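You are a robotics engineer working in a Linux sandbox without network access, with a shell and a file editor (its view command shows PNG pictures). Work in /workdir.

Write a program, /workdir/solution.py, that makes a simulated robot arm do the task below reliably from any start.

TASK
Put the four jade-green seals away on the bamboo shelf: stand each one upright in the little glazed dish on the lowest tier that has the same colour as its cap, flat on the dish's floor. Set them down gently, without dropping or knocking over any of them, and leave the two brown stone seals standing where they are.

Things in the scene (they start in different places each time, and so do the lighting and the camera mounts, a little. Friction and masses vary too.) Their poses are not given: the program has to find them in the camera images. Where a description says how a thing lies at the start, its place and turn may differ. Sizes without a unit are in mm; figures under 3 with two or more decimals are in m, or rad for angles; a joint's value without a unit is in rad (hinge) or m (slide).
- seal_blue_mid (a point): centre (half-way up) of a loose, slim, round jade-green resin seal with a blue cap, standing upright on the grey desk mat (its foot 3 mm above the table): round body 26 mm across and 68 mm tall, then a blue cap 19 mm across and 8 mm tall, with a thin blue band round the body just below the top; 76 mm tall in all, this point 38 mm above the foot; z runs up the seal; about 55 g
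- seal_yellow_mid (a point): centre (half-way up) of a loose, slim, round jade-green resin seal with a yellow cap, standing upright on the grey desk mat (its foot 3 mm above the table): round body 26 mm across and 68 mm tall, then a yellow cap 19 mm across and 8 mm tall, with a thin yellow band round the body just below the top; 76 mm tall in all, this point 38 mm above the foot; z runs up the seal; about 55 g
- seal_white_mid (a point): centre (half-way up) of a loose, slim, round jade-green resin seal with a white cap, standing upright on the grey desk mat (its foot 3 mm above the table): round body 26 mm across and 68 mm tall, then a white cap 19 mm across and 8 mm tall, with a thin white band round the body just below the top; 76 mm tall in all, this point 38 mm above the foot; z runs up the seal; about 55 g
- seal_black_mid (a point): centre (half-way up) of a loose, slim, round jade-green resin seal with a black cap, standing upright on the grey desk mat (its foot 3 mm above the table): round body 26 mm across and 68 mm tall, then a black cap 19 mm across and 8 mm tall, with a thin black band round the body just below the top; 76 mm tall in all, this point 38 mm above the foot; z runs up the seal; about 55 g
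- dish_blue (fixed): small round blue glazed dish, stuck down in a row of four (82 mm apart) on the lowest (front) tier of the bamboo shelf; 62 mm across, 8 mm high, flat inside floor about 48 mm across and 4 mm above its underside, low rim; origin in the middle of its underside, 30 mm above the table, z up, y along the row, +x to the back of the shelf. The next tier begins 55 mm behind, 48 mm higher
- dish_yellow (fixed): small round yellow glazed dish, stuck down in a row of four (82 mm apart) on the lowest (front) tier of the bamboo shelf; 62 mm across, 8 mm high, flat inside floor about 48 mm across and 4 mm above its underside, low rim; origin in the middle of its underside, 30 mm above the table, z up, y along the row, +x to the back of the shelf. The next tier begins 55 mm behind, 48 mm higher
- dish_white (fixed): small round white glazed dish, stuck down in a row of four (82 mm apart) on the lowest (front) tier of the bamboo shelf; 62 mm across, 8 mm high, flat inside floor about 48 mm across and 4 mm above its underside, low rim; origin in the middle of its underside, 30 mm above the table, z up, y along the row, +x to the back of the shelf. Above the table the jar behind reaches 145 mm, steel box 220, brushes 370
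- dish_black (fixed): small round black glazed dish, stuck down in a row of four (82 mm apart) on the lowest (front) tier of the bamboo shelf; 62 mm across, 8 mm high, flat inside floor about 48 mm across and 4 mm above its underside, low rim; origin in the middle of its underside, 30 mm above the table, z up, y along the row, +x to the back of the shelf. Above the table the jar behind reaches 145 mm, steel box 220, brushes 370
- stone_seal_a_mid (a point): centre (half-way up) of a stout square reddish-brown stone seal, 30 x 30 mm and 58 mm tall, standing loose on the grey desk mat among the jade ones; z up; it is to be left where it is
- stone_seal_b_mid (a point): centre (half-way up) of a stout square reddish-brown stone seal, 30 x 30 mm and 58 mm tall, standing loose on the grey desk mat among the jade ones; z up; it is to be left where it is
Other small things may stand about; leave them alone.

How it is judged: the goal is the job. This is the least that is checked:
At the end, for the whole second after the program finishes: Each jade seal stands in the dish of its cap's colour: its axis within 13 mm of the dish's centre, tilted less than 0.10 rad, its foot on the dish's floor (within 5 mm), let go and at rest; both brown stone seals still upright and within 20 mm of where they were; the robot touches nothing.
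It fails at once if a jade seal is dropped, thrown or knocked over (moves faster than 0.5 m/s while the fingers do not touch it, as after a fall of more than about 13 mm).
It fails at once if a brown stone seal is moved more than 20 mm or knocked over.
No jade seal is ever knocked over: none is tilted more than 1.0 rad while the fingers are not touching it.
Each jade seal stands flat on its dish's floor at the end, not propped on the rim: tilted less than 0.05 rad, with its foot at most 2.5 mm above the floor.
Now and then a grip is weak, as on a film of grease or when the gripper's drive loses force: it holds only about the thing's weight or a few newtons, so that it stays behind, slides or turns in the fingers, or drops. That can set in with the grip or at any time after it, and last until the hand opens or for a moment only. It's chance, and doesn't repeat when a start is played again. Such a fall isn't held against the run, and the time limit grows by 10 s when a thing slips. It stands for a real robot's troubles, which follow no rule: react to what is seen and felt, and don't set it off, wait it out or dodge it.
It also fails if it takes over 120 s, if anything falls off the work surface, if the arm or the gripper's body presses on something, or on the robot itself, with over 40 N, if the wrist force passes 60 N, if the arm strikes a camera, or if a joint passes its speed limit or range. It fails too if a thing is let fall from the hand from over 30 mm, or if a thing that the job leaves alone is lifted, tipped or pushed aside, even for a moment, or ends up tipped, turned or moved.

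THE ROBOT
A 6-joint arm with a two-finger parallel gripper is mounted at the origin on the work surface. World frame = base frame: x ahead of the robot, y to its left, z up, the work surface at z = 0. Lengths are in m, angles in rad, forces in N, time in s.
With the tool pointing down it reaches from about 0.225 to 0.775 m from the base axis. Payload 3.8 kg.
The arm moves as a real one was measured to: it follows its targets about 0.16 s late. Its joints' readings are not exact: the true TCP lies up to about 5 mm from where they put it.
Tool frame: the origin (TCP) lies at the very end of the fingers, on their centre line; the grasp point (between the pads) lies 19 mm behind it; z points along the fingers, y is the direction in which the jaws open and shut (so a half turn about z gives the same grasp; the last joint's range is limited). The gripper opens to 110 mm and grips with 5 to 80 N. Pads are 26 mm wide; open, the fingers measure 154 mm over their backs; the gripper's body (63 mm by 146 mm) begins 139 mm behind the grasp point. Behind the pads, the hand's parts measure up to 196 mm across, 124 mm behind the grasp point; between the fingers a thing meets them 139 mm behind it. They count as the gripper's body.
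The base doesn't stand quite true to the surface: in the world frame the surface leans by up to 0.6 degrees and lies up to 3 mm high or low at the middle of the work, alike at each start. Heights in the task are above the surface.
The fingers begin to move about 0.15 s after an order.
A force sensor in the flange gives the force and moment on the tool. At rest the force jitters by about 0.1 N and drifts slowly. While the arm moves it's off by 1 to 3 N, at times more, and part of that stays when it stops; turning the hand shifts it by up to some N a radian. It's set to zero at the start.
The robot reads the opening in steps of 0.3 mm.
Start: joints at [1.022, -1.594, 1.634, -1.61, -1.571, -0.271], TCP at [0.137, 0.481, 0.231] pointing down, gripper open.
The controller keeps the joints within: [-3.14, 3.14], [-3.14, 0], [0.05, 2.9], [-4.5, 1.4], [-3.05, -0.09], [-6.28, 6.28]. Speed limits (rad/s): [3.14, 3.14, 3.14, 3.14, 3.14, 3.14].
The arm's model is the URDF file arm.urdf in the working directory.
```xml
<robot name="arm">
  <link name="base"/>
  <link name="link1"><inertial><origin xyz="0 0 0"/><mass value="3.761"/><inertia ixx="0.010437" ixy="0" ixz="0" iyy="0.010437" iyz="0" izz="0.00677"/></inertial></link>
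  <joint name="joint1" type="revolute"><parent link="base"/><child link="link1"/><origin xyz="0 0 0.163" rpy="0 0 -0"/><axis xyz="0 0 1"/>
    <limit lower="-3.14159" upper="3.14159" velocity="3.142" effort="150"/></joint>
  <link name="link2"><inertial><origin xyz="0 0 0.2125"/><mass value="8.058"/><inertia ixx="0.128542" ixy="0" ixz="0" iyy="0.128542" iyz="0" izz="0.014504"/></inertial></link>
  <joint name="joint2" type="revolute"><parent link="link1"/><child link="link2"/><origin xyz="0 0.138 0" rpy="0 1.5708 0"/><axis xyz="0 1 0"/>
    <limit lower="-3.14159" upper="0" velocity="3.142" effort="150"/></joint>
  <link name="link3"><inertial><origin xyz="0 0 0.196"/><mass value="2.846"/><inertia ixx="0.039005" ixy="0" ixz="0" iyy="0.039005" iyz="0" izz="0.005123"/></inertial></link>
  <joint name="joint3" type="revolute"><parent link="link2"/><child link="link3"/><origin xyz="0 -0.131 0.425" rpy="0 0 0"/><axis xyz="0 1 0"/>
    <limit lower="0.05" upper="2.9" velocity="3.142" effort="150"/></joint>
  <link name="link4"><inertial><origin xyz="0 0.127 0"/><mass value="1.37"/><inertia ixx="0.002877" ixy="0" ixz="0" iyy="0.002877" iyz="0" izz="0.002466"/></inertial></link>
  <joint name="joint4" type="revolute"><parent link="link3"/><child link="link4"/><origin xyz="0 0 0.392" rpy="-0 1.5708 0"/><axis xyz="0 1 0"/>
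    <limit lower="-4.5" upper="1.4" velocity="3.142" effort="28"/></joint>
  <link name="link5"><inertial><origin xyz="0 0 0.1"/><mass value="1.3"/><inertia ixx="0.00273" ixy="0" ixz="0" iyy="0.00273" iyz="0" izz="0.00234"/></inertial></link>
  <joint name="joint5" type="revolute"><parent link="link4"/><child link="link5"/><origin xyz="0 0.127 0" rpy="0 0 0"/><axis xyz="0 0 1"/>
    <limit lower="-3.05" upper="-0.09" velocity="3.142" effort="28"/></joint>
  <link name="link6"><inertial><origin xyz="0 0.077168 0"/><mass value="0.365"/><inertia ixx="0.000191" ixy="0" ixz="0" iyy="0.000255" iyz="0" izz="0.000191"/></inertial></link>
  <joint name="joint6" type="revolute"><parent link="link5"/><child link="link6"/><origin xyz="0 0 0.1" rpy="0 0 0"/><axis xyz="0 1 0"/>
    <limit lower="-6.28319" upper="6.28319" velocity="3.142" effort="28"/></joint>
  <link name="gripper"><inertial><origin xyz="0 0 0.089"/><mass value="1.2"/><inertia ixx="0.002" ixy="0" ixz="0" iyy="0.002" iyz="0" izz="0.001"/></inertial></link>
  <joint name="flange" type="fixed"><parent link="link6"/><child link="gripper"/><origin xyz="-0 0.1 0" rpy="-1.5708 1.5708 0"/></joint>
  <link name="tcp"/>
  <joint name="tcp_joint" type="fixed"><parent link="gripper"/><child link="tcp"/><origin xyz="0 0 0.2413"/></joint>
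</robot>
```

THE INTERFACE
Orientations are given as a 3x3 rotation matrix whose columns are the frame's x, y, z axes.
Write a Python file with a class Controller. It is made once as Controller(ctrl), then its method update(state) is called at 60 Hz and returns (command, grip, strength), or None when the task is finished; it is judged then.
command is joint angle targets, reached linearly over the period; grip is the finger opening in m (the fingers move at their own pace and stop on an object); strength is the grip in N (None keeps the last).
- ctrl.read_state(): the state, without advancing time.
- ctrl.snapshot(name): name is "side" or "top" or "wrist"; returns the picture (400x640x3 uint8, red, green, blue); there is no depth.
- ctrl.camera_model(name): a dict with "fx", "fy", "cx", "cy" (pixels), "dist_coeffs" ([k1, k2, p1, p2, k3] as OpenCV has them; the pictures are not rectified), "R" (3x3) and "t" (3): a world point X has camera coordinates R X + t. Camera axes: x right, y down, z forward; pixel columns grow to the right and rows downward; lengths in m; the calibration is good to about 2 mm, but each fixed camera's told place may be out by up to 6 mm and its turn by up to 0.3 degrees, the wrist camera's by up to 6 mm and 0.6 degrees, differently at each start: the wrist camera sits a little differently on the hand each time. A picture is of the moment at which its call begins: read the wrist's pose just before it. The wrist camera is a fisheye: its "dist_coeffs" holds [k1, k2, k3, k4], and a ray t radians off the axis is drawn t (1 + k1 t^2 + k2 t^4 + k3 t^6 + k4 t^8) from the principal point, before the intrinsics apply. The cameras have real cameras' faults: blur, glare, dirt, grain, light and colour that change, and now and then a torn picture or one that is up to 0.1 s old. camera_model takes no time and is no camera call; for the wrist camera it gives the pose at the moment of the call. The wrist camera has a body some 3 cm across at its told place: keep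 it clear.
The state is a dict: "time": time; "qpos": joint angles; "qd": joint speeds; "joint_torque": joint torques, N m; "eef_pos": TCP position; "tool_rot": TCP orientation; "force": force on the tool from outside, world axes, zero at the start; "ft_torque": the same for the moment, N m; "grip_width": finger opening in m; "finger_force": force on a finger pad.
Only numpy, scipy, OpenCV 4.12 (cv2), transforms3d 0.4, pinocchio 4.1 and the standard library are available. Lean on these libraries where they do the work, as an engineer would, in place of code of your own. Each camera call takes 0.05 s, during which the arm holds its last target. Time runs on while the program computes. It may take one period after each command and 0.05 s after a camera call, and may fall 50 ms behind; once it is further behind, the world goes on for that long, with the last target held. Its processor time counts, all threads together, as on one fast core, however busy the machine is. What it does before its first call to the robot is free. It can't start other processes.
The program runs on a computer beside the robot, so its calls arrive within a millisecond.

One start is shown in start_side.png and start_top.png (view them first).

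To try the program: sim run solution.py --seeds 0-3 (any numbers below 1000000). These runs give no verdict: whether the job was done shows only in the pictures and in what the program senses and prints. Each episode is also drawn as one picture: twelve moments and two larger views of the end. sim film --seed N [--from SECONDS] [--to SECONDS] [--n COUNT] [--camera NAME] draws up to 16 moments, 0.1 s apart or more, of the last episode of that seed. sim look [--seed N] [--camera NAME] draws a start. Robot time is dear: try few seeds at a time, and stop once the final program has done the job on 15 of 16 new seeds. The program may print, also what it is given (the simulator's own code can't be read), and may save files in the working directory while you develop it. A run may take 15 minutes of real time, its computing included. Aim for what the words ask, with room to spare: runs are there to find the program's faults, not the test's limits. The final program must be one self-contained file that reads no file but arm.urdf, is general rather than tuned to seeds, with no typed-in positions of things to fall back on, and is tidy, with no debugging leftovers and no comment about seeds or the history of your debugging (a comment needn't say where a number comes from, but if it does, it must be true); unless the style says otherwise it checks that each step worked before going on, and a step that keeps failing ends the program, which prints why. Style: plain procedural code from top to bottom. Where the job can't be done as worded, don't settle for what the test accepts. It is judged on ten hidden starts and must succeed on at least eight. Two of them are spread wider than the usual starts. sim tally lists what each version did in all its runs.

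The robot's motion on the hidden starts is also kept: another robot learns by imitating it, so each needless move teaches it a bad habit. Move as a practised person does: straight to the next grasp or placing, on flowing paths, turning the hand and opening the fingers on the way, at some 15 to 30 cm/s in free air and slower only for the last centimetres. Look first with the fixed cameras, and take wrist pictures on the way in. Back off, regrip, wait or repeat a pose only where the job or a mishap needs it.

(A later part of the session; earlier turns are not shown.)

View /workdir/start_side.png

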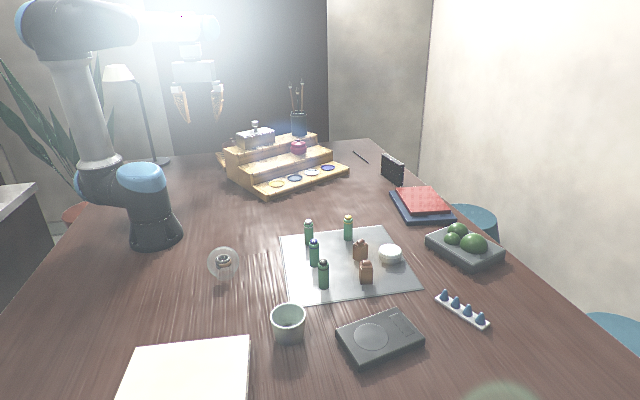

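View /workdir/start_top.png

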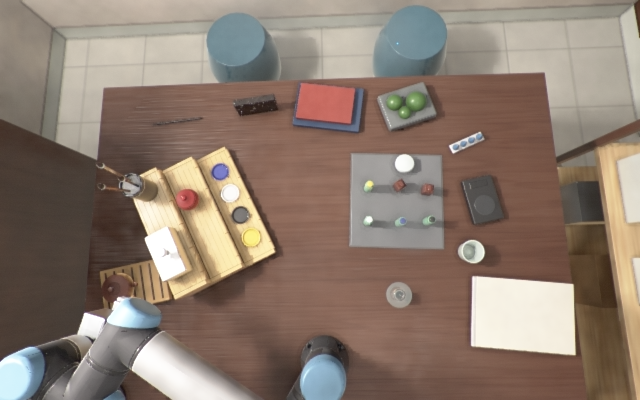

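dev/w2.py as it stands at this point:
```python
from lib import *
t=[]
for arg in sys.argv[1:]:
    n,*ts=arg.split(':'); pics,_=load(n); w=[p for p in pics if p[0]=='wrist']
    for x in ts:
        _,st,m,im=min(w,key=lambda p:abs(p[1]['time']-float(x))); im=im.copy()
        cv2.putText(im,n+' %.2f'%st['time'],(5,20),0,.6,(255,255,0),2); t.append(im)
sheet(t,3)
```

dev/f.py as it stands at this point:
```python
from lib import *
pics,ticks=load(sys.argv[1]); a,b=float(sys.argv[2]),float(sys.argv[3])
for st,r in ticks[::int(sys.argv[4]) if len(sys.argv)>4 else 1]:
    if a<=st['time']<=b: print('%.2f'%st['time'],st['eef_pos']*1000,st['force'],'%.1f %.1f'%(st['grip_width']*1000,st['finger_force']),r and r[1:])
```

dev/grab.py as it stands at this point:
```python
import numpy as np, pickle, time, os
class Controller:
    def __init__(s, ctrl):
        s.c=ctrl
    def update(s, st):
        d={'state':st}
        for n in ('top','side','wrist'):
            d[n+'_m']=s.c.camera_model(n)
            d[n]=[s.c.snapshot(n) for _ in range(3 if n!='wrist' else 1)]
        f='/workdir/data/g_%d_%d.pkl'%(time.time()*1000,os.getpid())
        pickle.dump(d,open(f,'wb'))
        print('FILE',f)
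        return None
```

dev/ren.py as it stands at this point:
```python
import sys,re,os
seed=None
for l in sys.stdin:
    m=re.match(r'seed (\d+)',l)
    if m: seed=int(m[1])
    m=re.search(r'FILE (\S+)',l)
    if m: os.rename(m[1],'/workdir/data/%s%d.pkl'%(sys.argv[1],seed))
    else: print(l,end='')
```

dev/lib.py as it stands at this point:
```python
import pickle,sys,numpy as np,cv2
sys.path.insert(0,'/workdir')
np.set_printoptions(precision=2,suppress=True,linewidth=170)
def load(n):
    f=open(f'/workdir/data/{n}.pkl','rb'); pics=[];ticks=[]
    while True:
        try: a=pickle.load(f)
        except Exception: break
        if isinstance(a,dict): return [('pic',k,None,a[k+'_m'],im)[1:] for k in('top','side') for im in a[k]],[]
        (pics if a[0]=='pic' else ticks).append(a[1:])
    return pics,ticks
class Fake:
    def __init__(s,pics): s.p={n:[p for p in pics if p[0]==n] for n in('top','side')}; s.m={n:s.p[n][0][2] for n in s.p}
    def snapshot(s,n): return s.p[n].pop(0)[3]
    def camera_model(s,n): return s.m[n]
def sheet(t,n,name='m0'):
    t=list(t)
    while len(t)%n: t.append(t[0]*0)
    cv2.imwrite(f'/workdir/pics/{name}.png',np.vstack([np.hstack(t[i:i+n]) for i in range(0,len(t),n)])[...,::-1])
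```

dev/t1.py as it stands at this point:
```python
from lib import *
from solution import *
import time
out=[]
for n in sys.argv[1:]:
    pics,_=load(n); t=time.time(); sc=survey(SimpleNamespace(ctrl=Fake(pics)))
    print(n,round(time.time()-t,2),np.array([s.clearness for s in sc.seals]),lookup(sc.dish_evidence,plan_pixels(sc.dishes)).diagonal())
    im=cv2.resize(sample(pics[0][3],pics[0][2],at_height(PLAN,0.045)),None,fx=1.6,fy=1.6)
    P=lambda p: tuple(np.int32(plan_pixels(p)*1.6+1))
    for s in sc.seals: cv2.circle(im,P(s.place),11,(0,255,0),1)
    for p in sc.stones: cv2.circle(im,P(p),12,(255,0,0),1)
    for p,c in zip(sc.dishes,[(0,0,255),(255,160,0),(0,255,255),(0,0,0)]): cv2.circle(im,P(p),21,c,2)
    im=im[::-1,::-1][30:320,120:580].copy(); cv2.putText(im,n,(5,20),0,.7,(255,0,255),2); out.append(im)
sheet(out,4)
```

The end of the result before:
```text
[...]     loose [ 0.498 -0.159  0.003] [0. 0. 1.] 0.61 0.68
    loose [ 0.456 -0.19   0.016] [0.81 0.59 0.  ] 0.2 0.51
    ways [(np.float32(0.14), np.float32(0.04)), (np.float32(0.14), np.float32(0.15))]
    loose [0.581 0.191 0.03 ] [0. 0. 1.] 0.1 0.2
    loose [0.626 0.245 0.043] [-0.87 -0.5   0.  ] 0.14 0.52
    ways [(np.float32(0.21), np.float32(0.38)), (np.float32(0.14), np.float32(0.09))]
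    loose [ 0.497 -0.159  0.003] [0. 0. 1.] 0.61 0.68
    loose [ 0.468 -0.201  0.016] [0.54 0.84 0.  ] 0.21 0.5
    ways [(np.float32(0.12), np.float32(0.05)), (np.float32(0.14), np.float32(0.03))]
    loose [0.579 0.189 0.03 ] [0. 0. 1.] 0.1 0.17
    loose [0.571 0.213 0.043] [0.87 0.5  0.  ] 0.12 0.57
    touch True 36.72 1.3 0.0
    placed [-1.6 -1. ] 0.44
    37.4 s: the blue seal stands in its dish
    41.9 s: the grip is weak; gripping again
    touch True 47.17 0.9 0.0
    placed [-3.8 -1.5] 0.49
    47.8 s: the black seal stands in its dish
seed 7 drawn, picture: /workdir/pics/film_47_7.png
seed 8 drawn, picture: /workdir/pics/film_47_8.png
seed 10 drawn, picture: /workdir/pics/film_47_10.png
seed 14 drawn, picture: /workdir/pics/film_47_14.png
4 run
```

```bash
cd /workdir; python - <<'E'
import cv2,numpy as np
cv2.imwrite('pics/m1.png',np.vstack([np.hstack([cv2.imread(f'pics/film_47_{s}.png')[675:,:] for s in r]) for r in ((7,),(8,),(10,),(14,))]))
E
python dev/w2.py d8:7.3:9:10.6:16:21:28 d7:39.9 d14:9.1:47.8;  python dev/f.py d14 41.5 43.2 4
```

View /workdir/pics/m1.png

View /workdir/pics/m0.png

```text
41.50 [ 600.42 -331.63   36.55] [-0.06  2.13 -0.69] 50.0 0.0 (0.0, 15.0)
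41.57 [ 600.44 -331.64   35.64] [-0.17  1.18 -0.24] 50.0 0.0 (0.0, 15.0)
41.63 [ 600.48 -331.67   35.27] [-0.23  0.97  0.22] 35.8 0.0 (0.0, 15.0)
41.70 [ 600.52 -331.71   35.15] [-0.24  1.36  1.04] 23.1 15.0 (0.0, 15.0)
41.82 [ 600.55 -331.72   35.15] [-0.15  1.58  1.31] 23.1 15.0 (0.0, 15.0)
41.88 [ 600.43 -331.63   35.42] [-0.32  0.9  -1.23] 24.2 6.2 (0.0, 15.0)
41.95 [ 600.46 -331.65   36.6 ] [-0.11  0.74 -0.68] 24.2 5.5 (0.0, 15.0)
42.02 [ 600.54 -331.72   37.31] [-0.41  1.35 -0.53] 24.2 5.5 (0.0, 15.0)
42.08 [ 600.57 -331.75   37.18] [-0.4   1.08  0.16] 24.2 5.5 (0.0, 15.0)
42.15 [ 600.57 -331.76   36.56] [-0.39  1.19  0.06] 24.2 5.5 (0.0, 15.0)
42.22 [ 600.54 -331.75   35.85] [-0.15  0.77 -0.07] 24.5 5.5 (0.05, 15.0)
42.28 [ 600.52 -331.75   35.41] [-0.2   1.02  0.44] 24.5 5.5 (0.05, 15.0)
42.35 [ 600.53 -331.75   35.21] [-0.17  0.82  0.44] 24.5 5.5 (0.05, 15.0)
42.42 [ 600.52 -331.72   35.1 ] [-0.05  1.39  0.06] 33.4 0.0 (0.05, 15.0)
42.48 [ 600.51 -331.7    35.04] [-0.25  1.23 -0.18] 45.8 0.0 (0.0, 15.0)
42.55 [ 600.51 -331.7    35.01] [-0.42  1.53  0.12] 48.9 0.0 (0.0, 15.0)
42.62 [ 600.52 -331.7    35.01] [-0.04  1.36 -0.22] 49.7 0.0 (0.0, 15.0)
42.68 [ 600.51 -331.7    35.01] [-0.03  1.25 -0.17] 35.8 0.0 (0.0, 15.0)
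42.75 [ 600.52 -331.71   35.02] [-0.03  1.11 -0.13] 23.1 15.0 (0.0, 15.0)
42.87 [ 600.52 -331.7    35.03] [ 0.39  0.94 -0.04] 23.1 15.0 (0.0, 15.0)
42.93 [ 600.41 -331.61   35.36] [ 0.05  0.61 -1.53] 23.1 15.0 (0.0, 15.0)
43.00 [ 600.33 -331.56   37.19] [-0.06  0.42 -1.73] 23.1 15.0 (0.0, 15.0)
43.07 [ 600.3  -331.53   41.27] [-0.11  1.23 -3.33] 23.1 15.0 (0.0, 15.0)
43.13 [ 600.32 -331.55   47.8 ] [-0.78  1.8  -2.74] 23.1 15.0 (0.0, 15.0)
43.20 [ 600.38 -331.6    56.62] [-0.75 -0.86 -3.16] 23.1 15.0 (0.0, 15.0)
```

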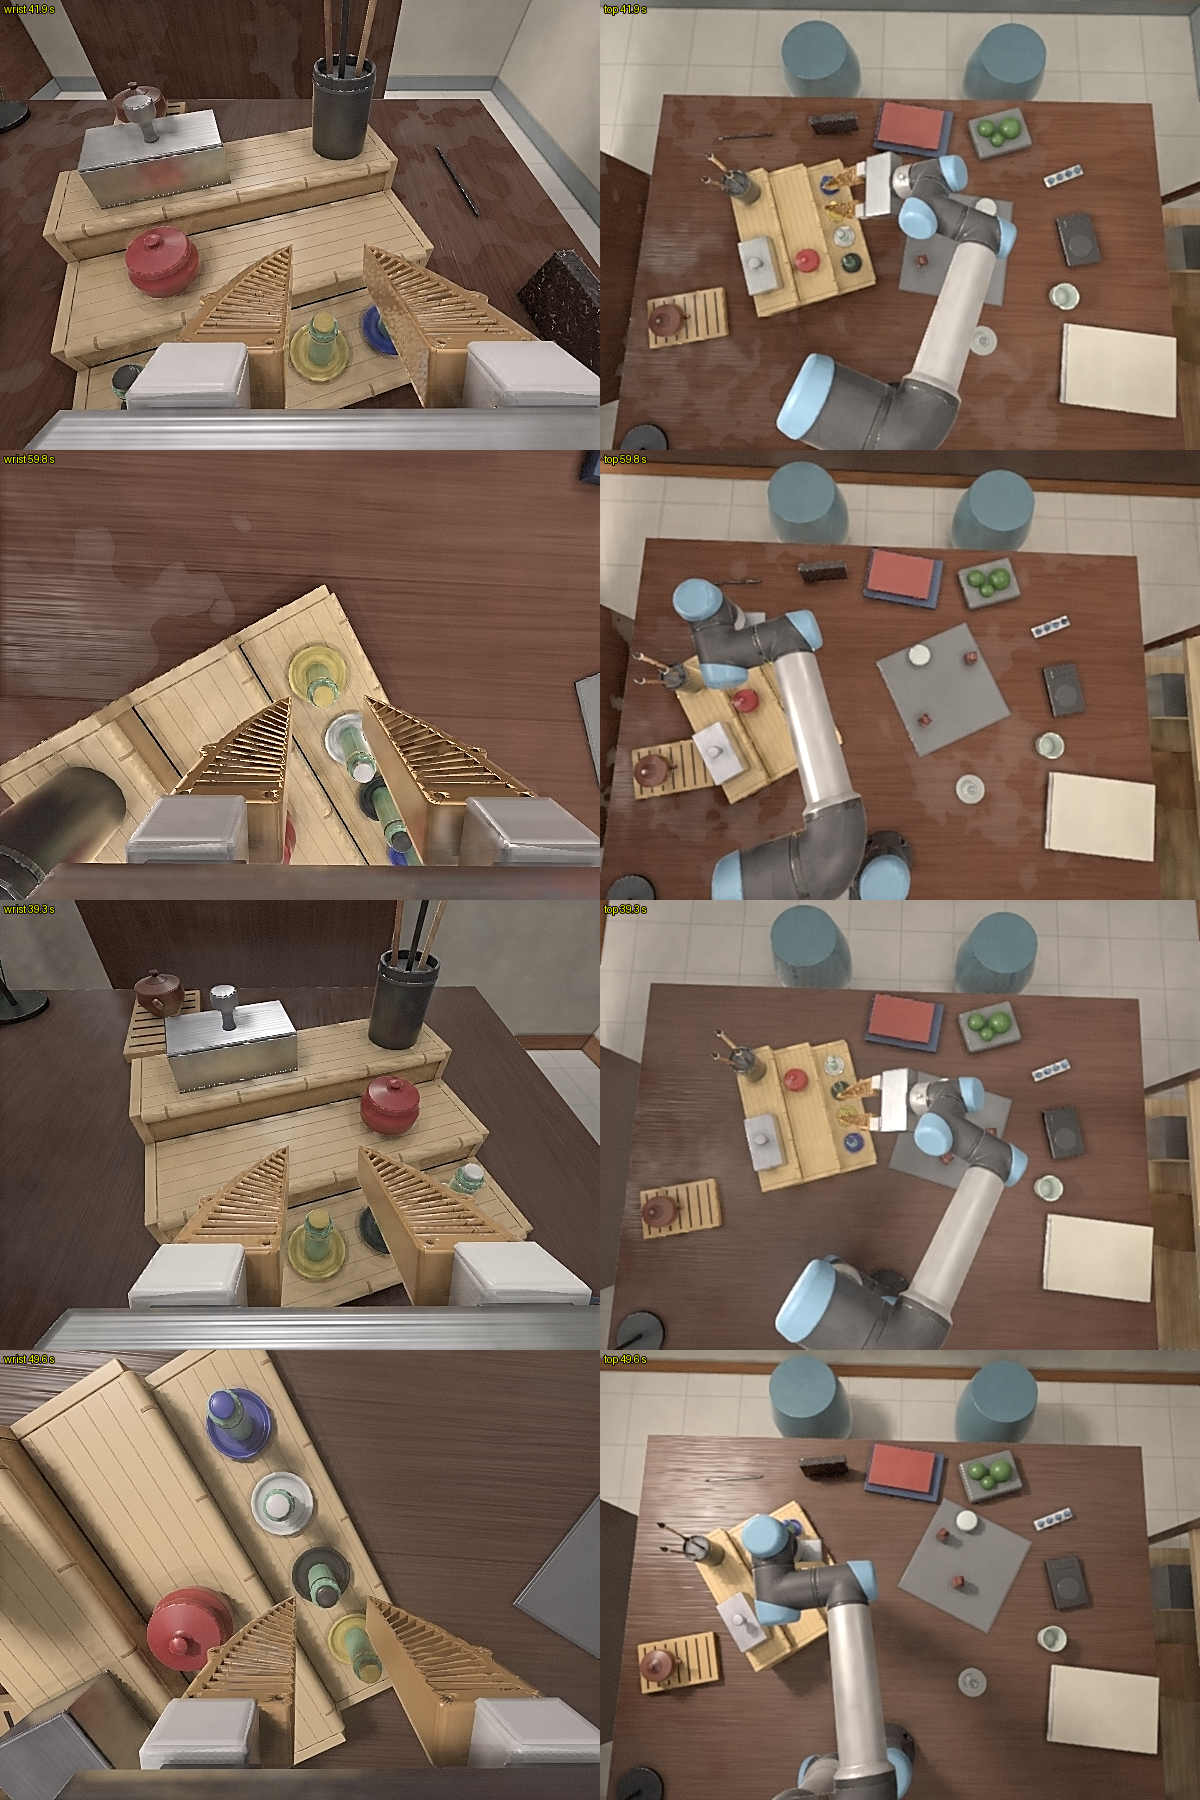

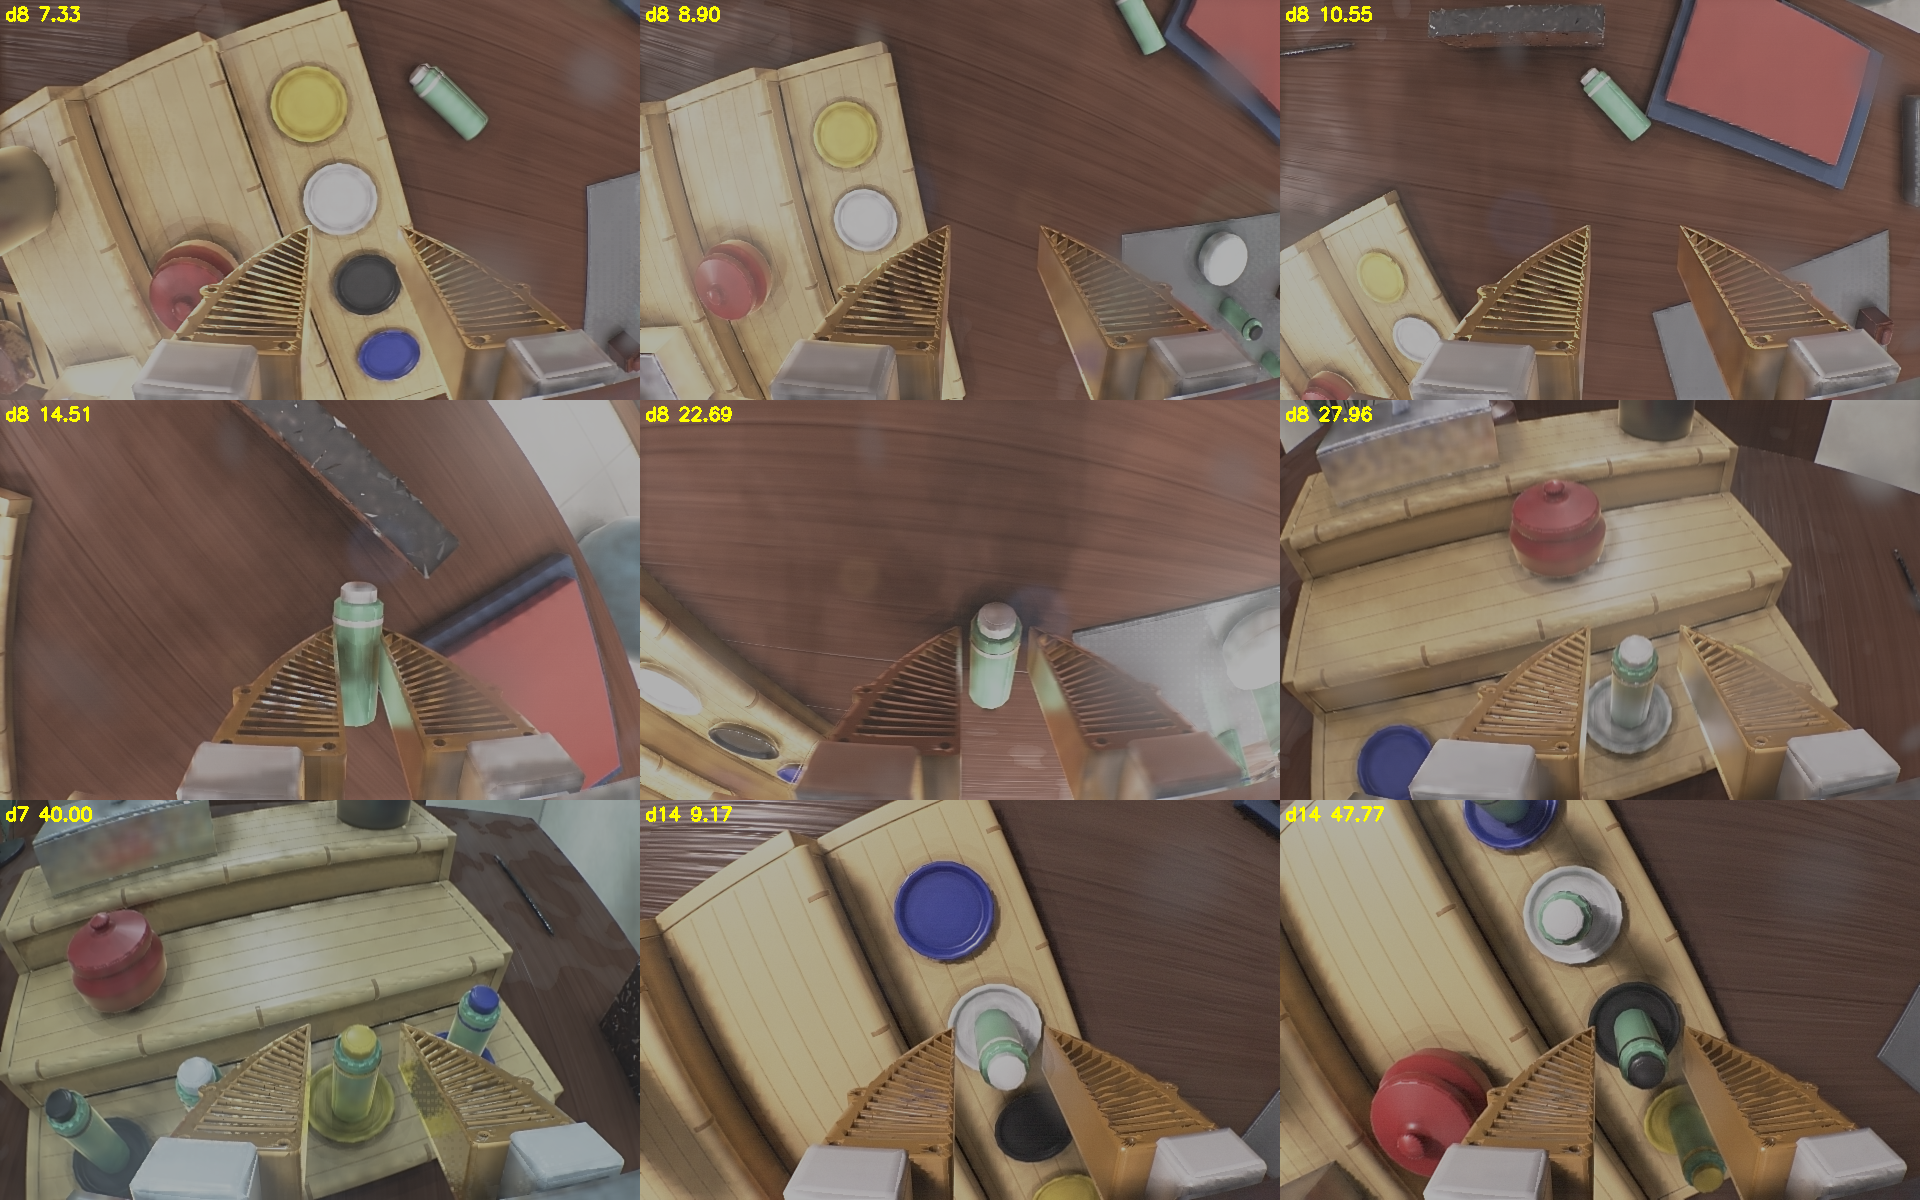

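```bash
cd /workdir; sim run dev/grab.py --seeds 100-131 | python dev/ren.py s >/dev/null; python dev/t1.py s{100..131} | awk '{printf "%s; ", $0} NR%2==0{print ""}'
cat > dev/sp.py <<'E'
from lib import *
_,ticks=load(sys.argv[1]); T=np.array([s['time'] for s,_ in ticks]);P=np.array([s['eef_pos'] for s,_ in ticks]);W=np.array([s['grip_width'] for s,_ in ticks])
V=np.linalg.norm(np.gradient(P,T,axis=0),axis=1); im=np.full((900,1800,3),255,np.uint8)
for v,c in((V,(255,0,0)),(P[:,2],(0,0,255)),(W,(0,160,0))): cv2.polylines(im,[np.int32(np.c_[T*90,440-v*1000])],False,c,1)
for k in range(5): im[440-k*100,::4]=0
cv2.polylines(im,[np.int32(np.c_[900-P[:,1]*1600,890-P[:,2]*1600])],False,(0,0,0),1); sheet([im],1,'m1')
E
python dev/sp.py e6
```

View /workdir/pics/m0.png

View /workdir/pics/m1.png

```text
s100 0.74 [1.13 0.82 1.03 0.78] [0.73 0.07 0.38 0.75]; 
Traceback (most recent call last):
  File "/workdir/dev/t1.py", line 10, in <module>
    for s in sc.seals: cv2.circle(im,P(s.place),11,(0,255,0),1)
                                       ^^^^^^^
AttributeError: 'types.SimpleNamespace' object has no attribute 'place'
```

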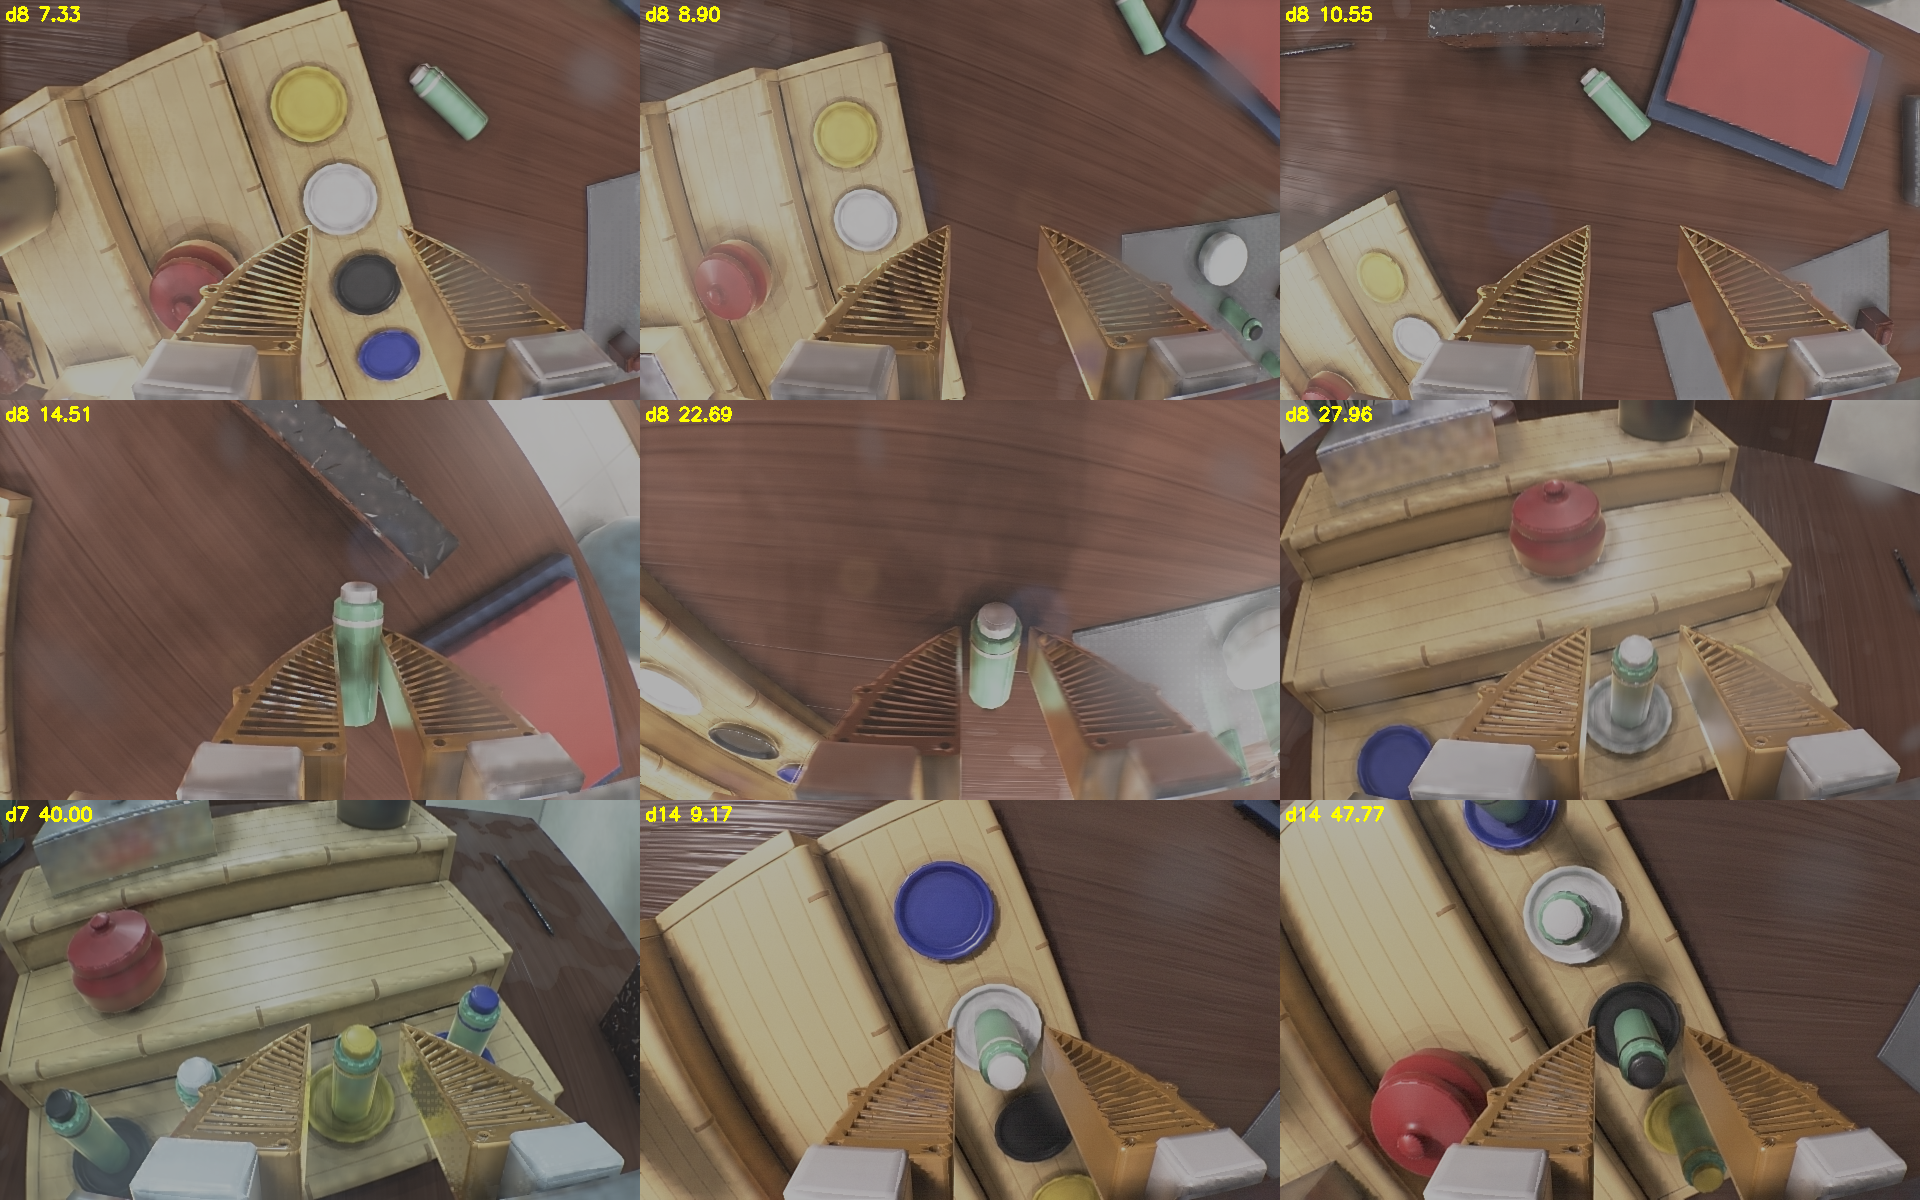

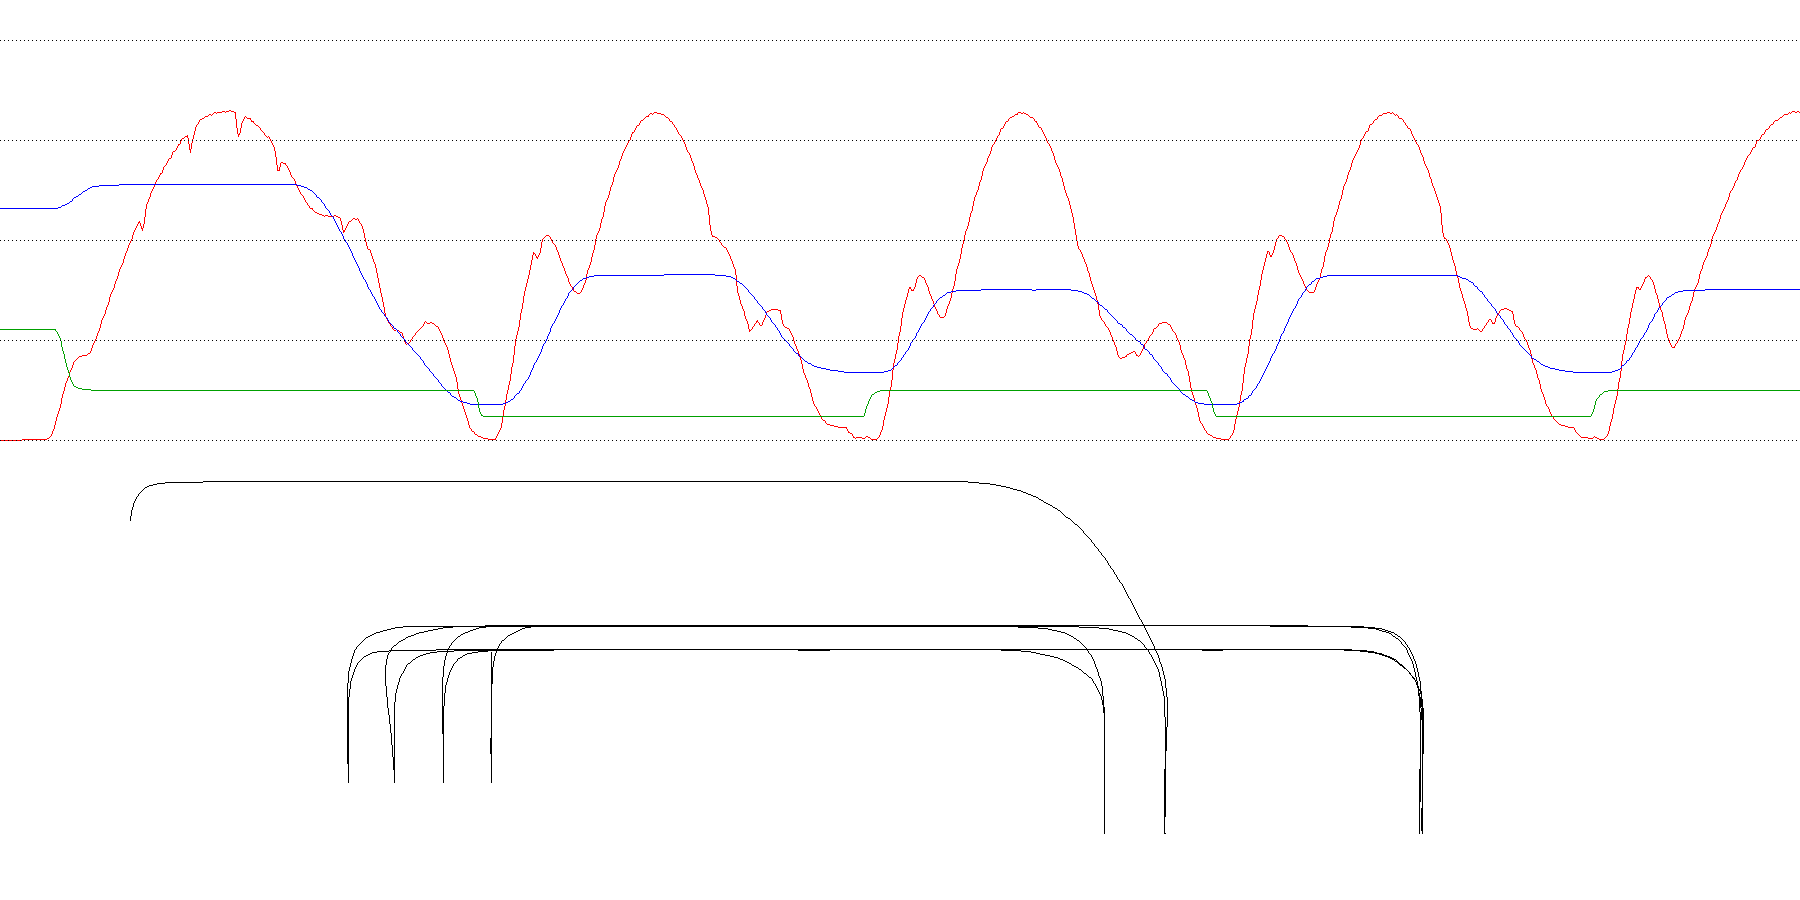

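```bash
cd /workdir; sed -i 's/P(s.place)/P(s.foot[:2])/; s/for p in sc.stones/for p in sc.things[:,:2]/' dev/t1.py; python dev/t1.py s{100..115} | awk '{printf "%s; ", $0} NR%2==0{print ""}'; cp pics/m0.png pics/m1.png;  python dev/t1.py s{116..131} | awk '{printf "%s; ", $0} NR%2==0{print ""}'
```

View /workdir/pics/m1.png

View /workdir/pics/m0.png

```text
s100 0.6 [1.13 0.82 1.03 0.78] [0.73 0.07 0.38 0.75]; s101 0.56 [1.11 1.05 1.01 1.01] [0.77 0.31 0.26 0.74]; 
s102 0.5 [1.12 0.86 0.86 0.82] [ 0.25 -0.2   0.21  0.61]; s103 0.41 [1.15 0.97 0.95 0.85] [0.6  0.18 0.34 0.83]; 
s104 0.48 [1.01 0.96 0.95 0.94] [0.61 0.02 0.2  0.63]; s105 0.41 [0.96 0.89 0.81 0.77] [0.4  0.17 0.31 0.51]; 
s106 0.52 [0.93 1.02 1.01 0.71] [0.77 0.18 0.3  0.92]; s107 0.41 [1.13 0.96 1.06 0.88] [0.76 0.15 0.44 0.89]; 
s108 0.58 [0.77 1.02 0.88 0.76] [0.41 0.02 0.13 0.45]; s109 0.66 [1.03 0.98 0.89 0.88] [ 0.31 -0.01  0.22  0.51]; 
s110 0.64 [1.09 1.06 1.   0.98] [0.42 0.06 0.25 0.62]; s111 0.54 [1.15 1.12 1.12 1.1 ] [0.65 0.34 0.47 0.79]; 
s112 0.53 [1.08 1.06 1.05 0.94] [0.79 0.53 0.51 1.02]; s113 0.54 [1.08 1.04 0.79 0.61] [0.82 0.4  0.39 0.82]; 
s114 0.6 [1.13 1.   0.98 0.85] [ 0.38 -0.2   0.18  0.61]; s115 0.65 [1.08 1.01 0.95 0.53] [0.66 0.19 0.37 0.84]; 
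s116 0.73 [1.04 1.   0.81 0.53] [0.41 0.09 0.25 0.36]; s117 0.55 [1.12 1.12 1.1  1.07] [0.86 0.34 0.53 1.  ]; 
s118 0.66 [1.08 1.08 1.06 0.96] [0.62 0.17 0.35 0.65]; s119 0.72 [1.14 1.14 1.07 1.03] [0.46 0.13 0.18 0.63]; 
s120 0.52 [1.1  1.08 1.04 0.94] [0.59 0.03 0.27 0.71]; s121 0.42 [1.01 0.98 0.99 0.95] [0.76 0.36 0.48 1.  ]; 
s122 0.41 [1.1  1.08 1.06 0.65] [0.63 0.13 0.25 0.53]; s123 0.45 [1.09 0.91 0.88 0.8 ] [0.56 0.22 0.34 0.63]; 
s124 0.44 [1.03 0.99 0.88 0.81] [0.4  0.22 0.31 0.41]; s125 0.33 [1.12 1.11 1.08 0.7 ] [ 0.41 -0.    0.18  0.44]; 
s126 0.49 [1.14 1.09 1.09 0.91] [0.53 0.15 0.05 0.61]; s127 0.34 [1.06 1.04 1.03 0.94] [0.62 0.21 0.27 0.8 ]; 
s128 0.37 [1.04 0.83 0.88 0.63] [0.77 0.07 0.43 0.88]; s129 0.43 [1.09 1.07 1.05 1.05] [0.74 0.38 0.52 0.88]; 
s130 0.48 [1.   1.02 0.98 0.91] [0.91 0.55 0.54 1.11]; s131 0.42 [1.06 1.   0.99 0.71] [0.36 0.16 0.35 0.55];
```

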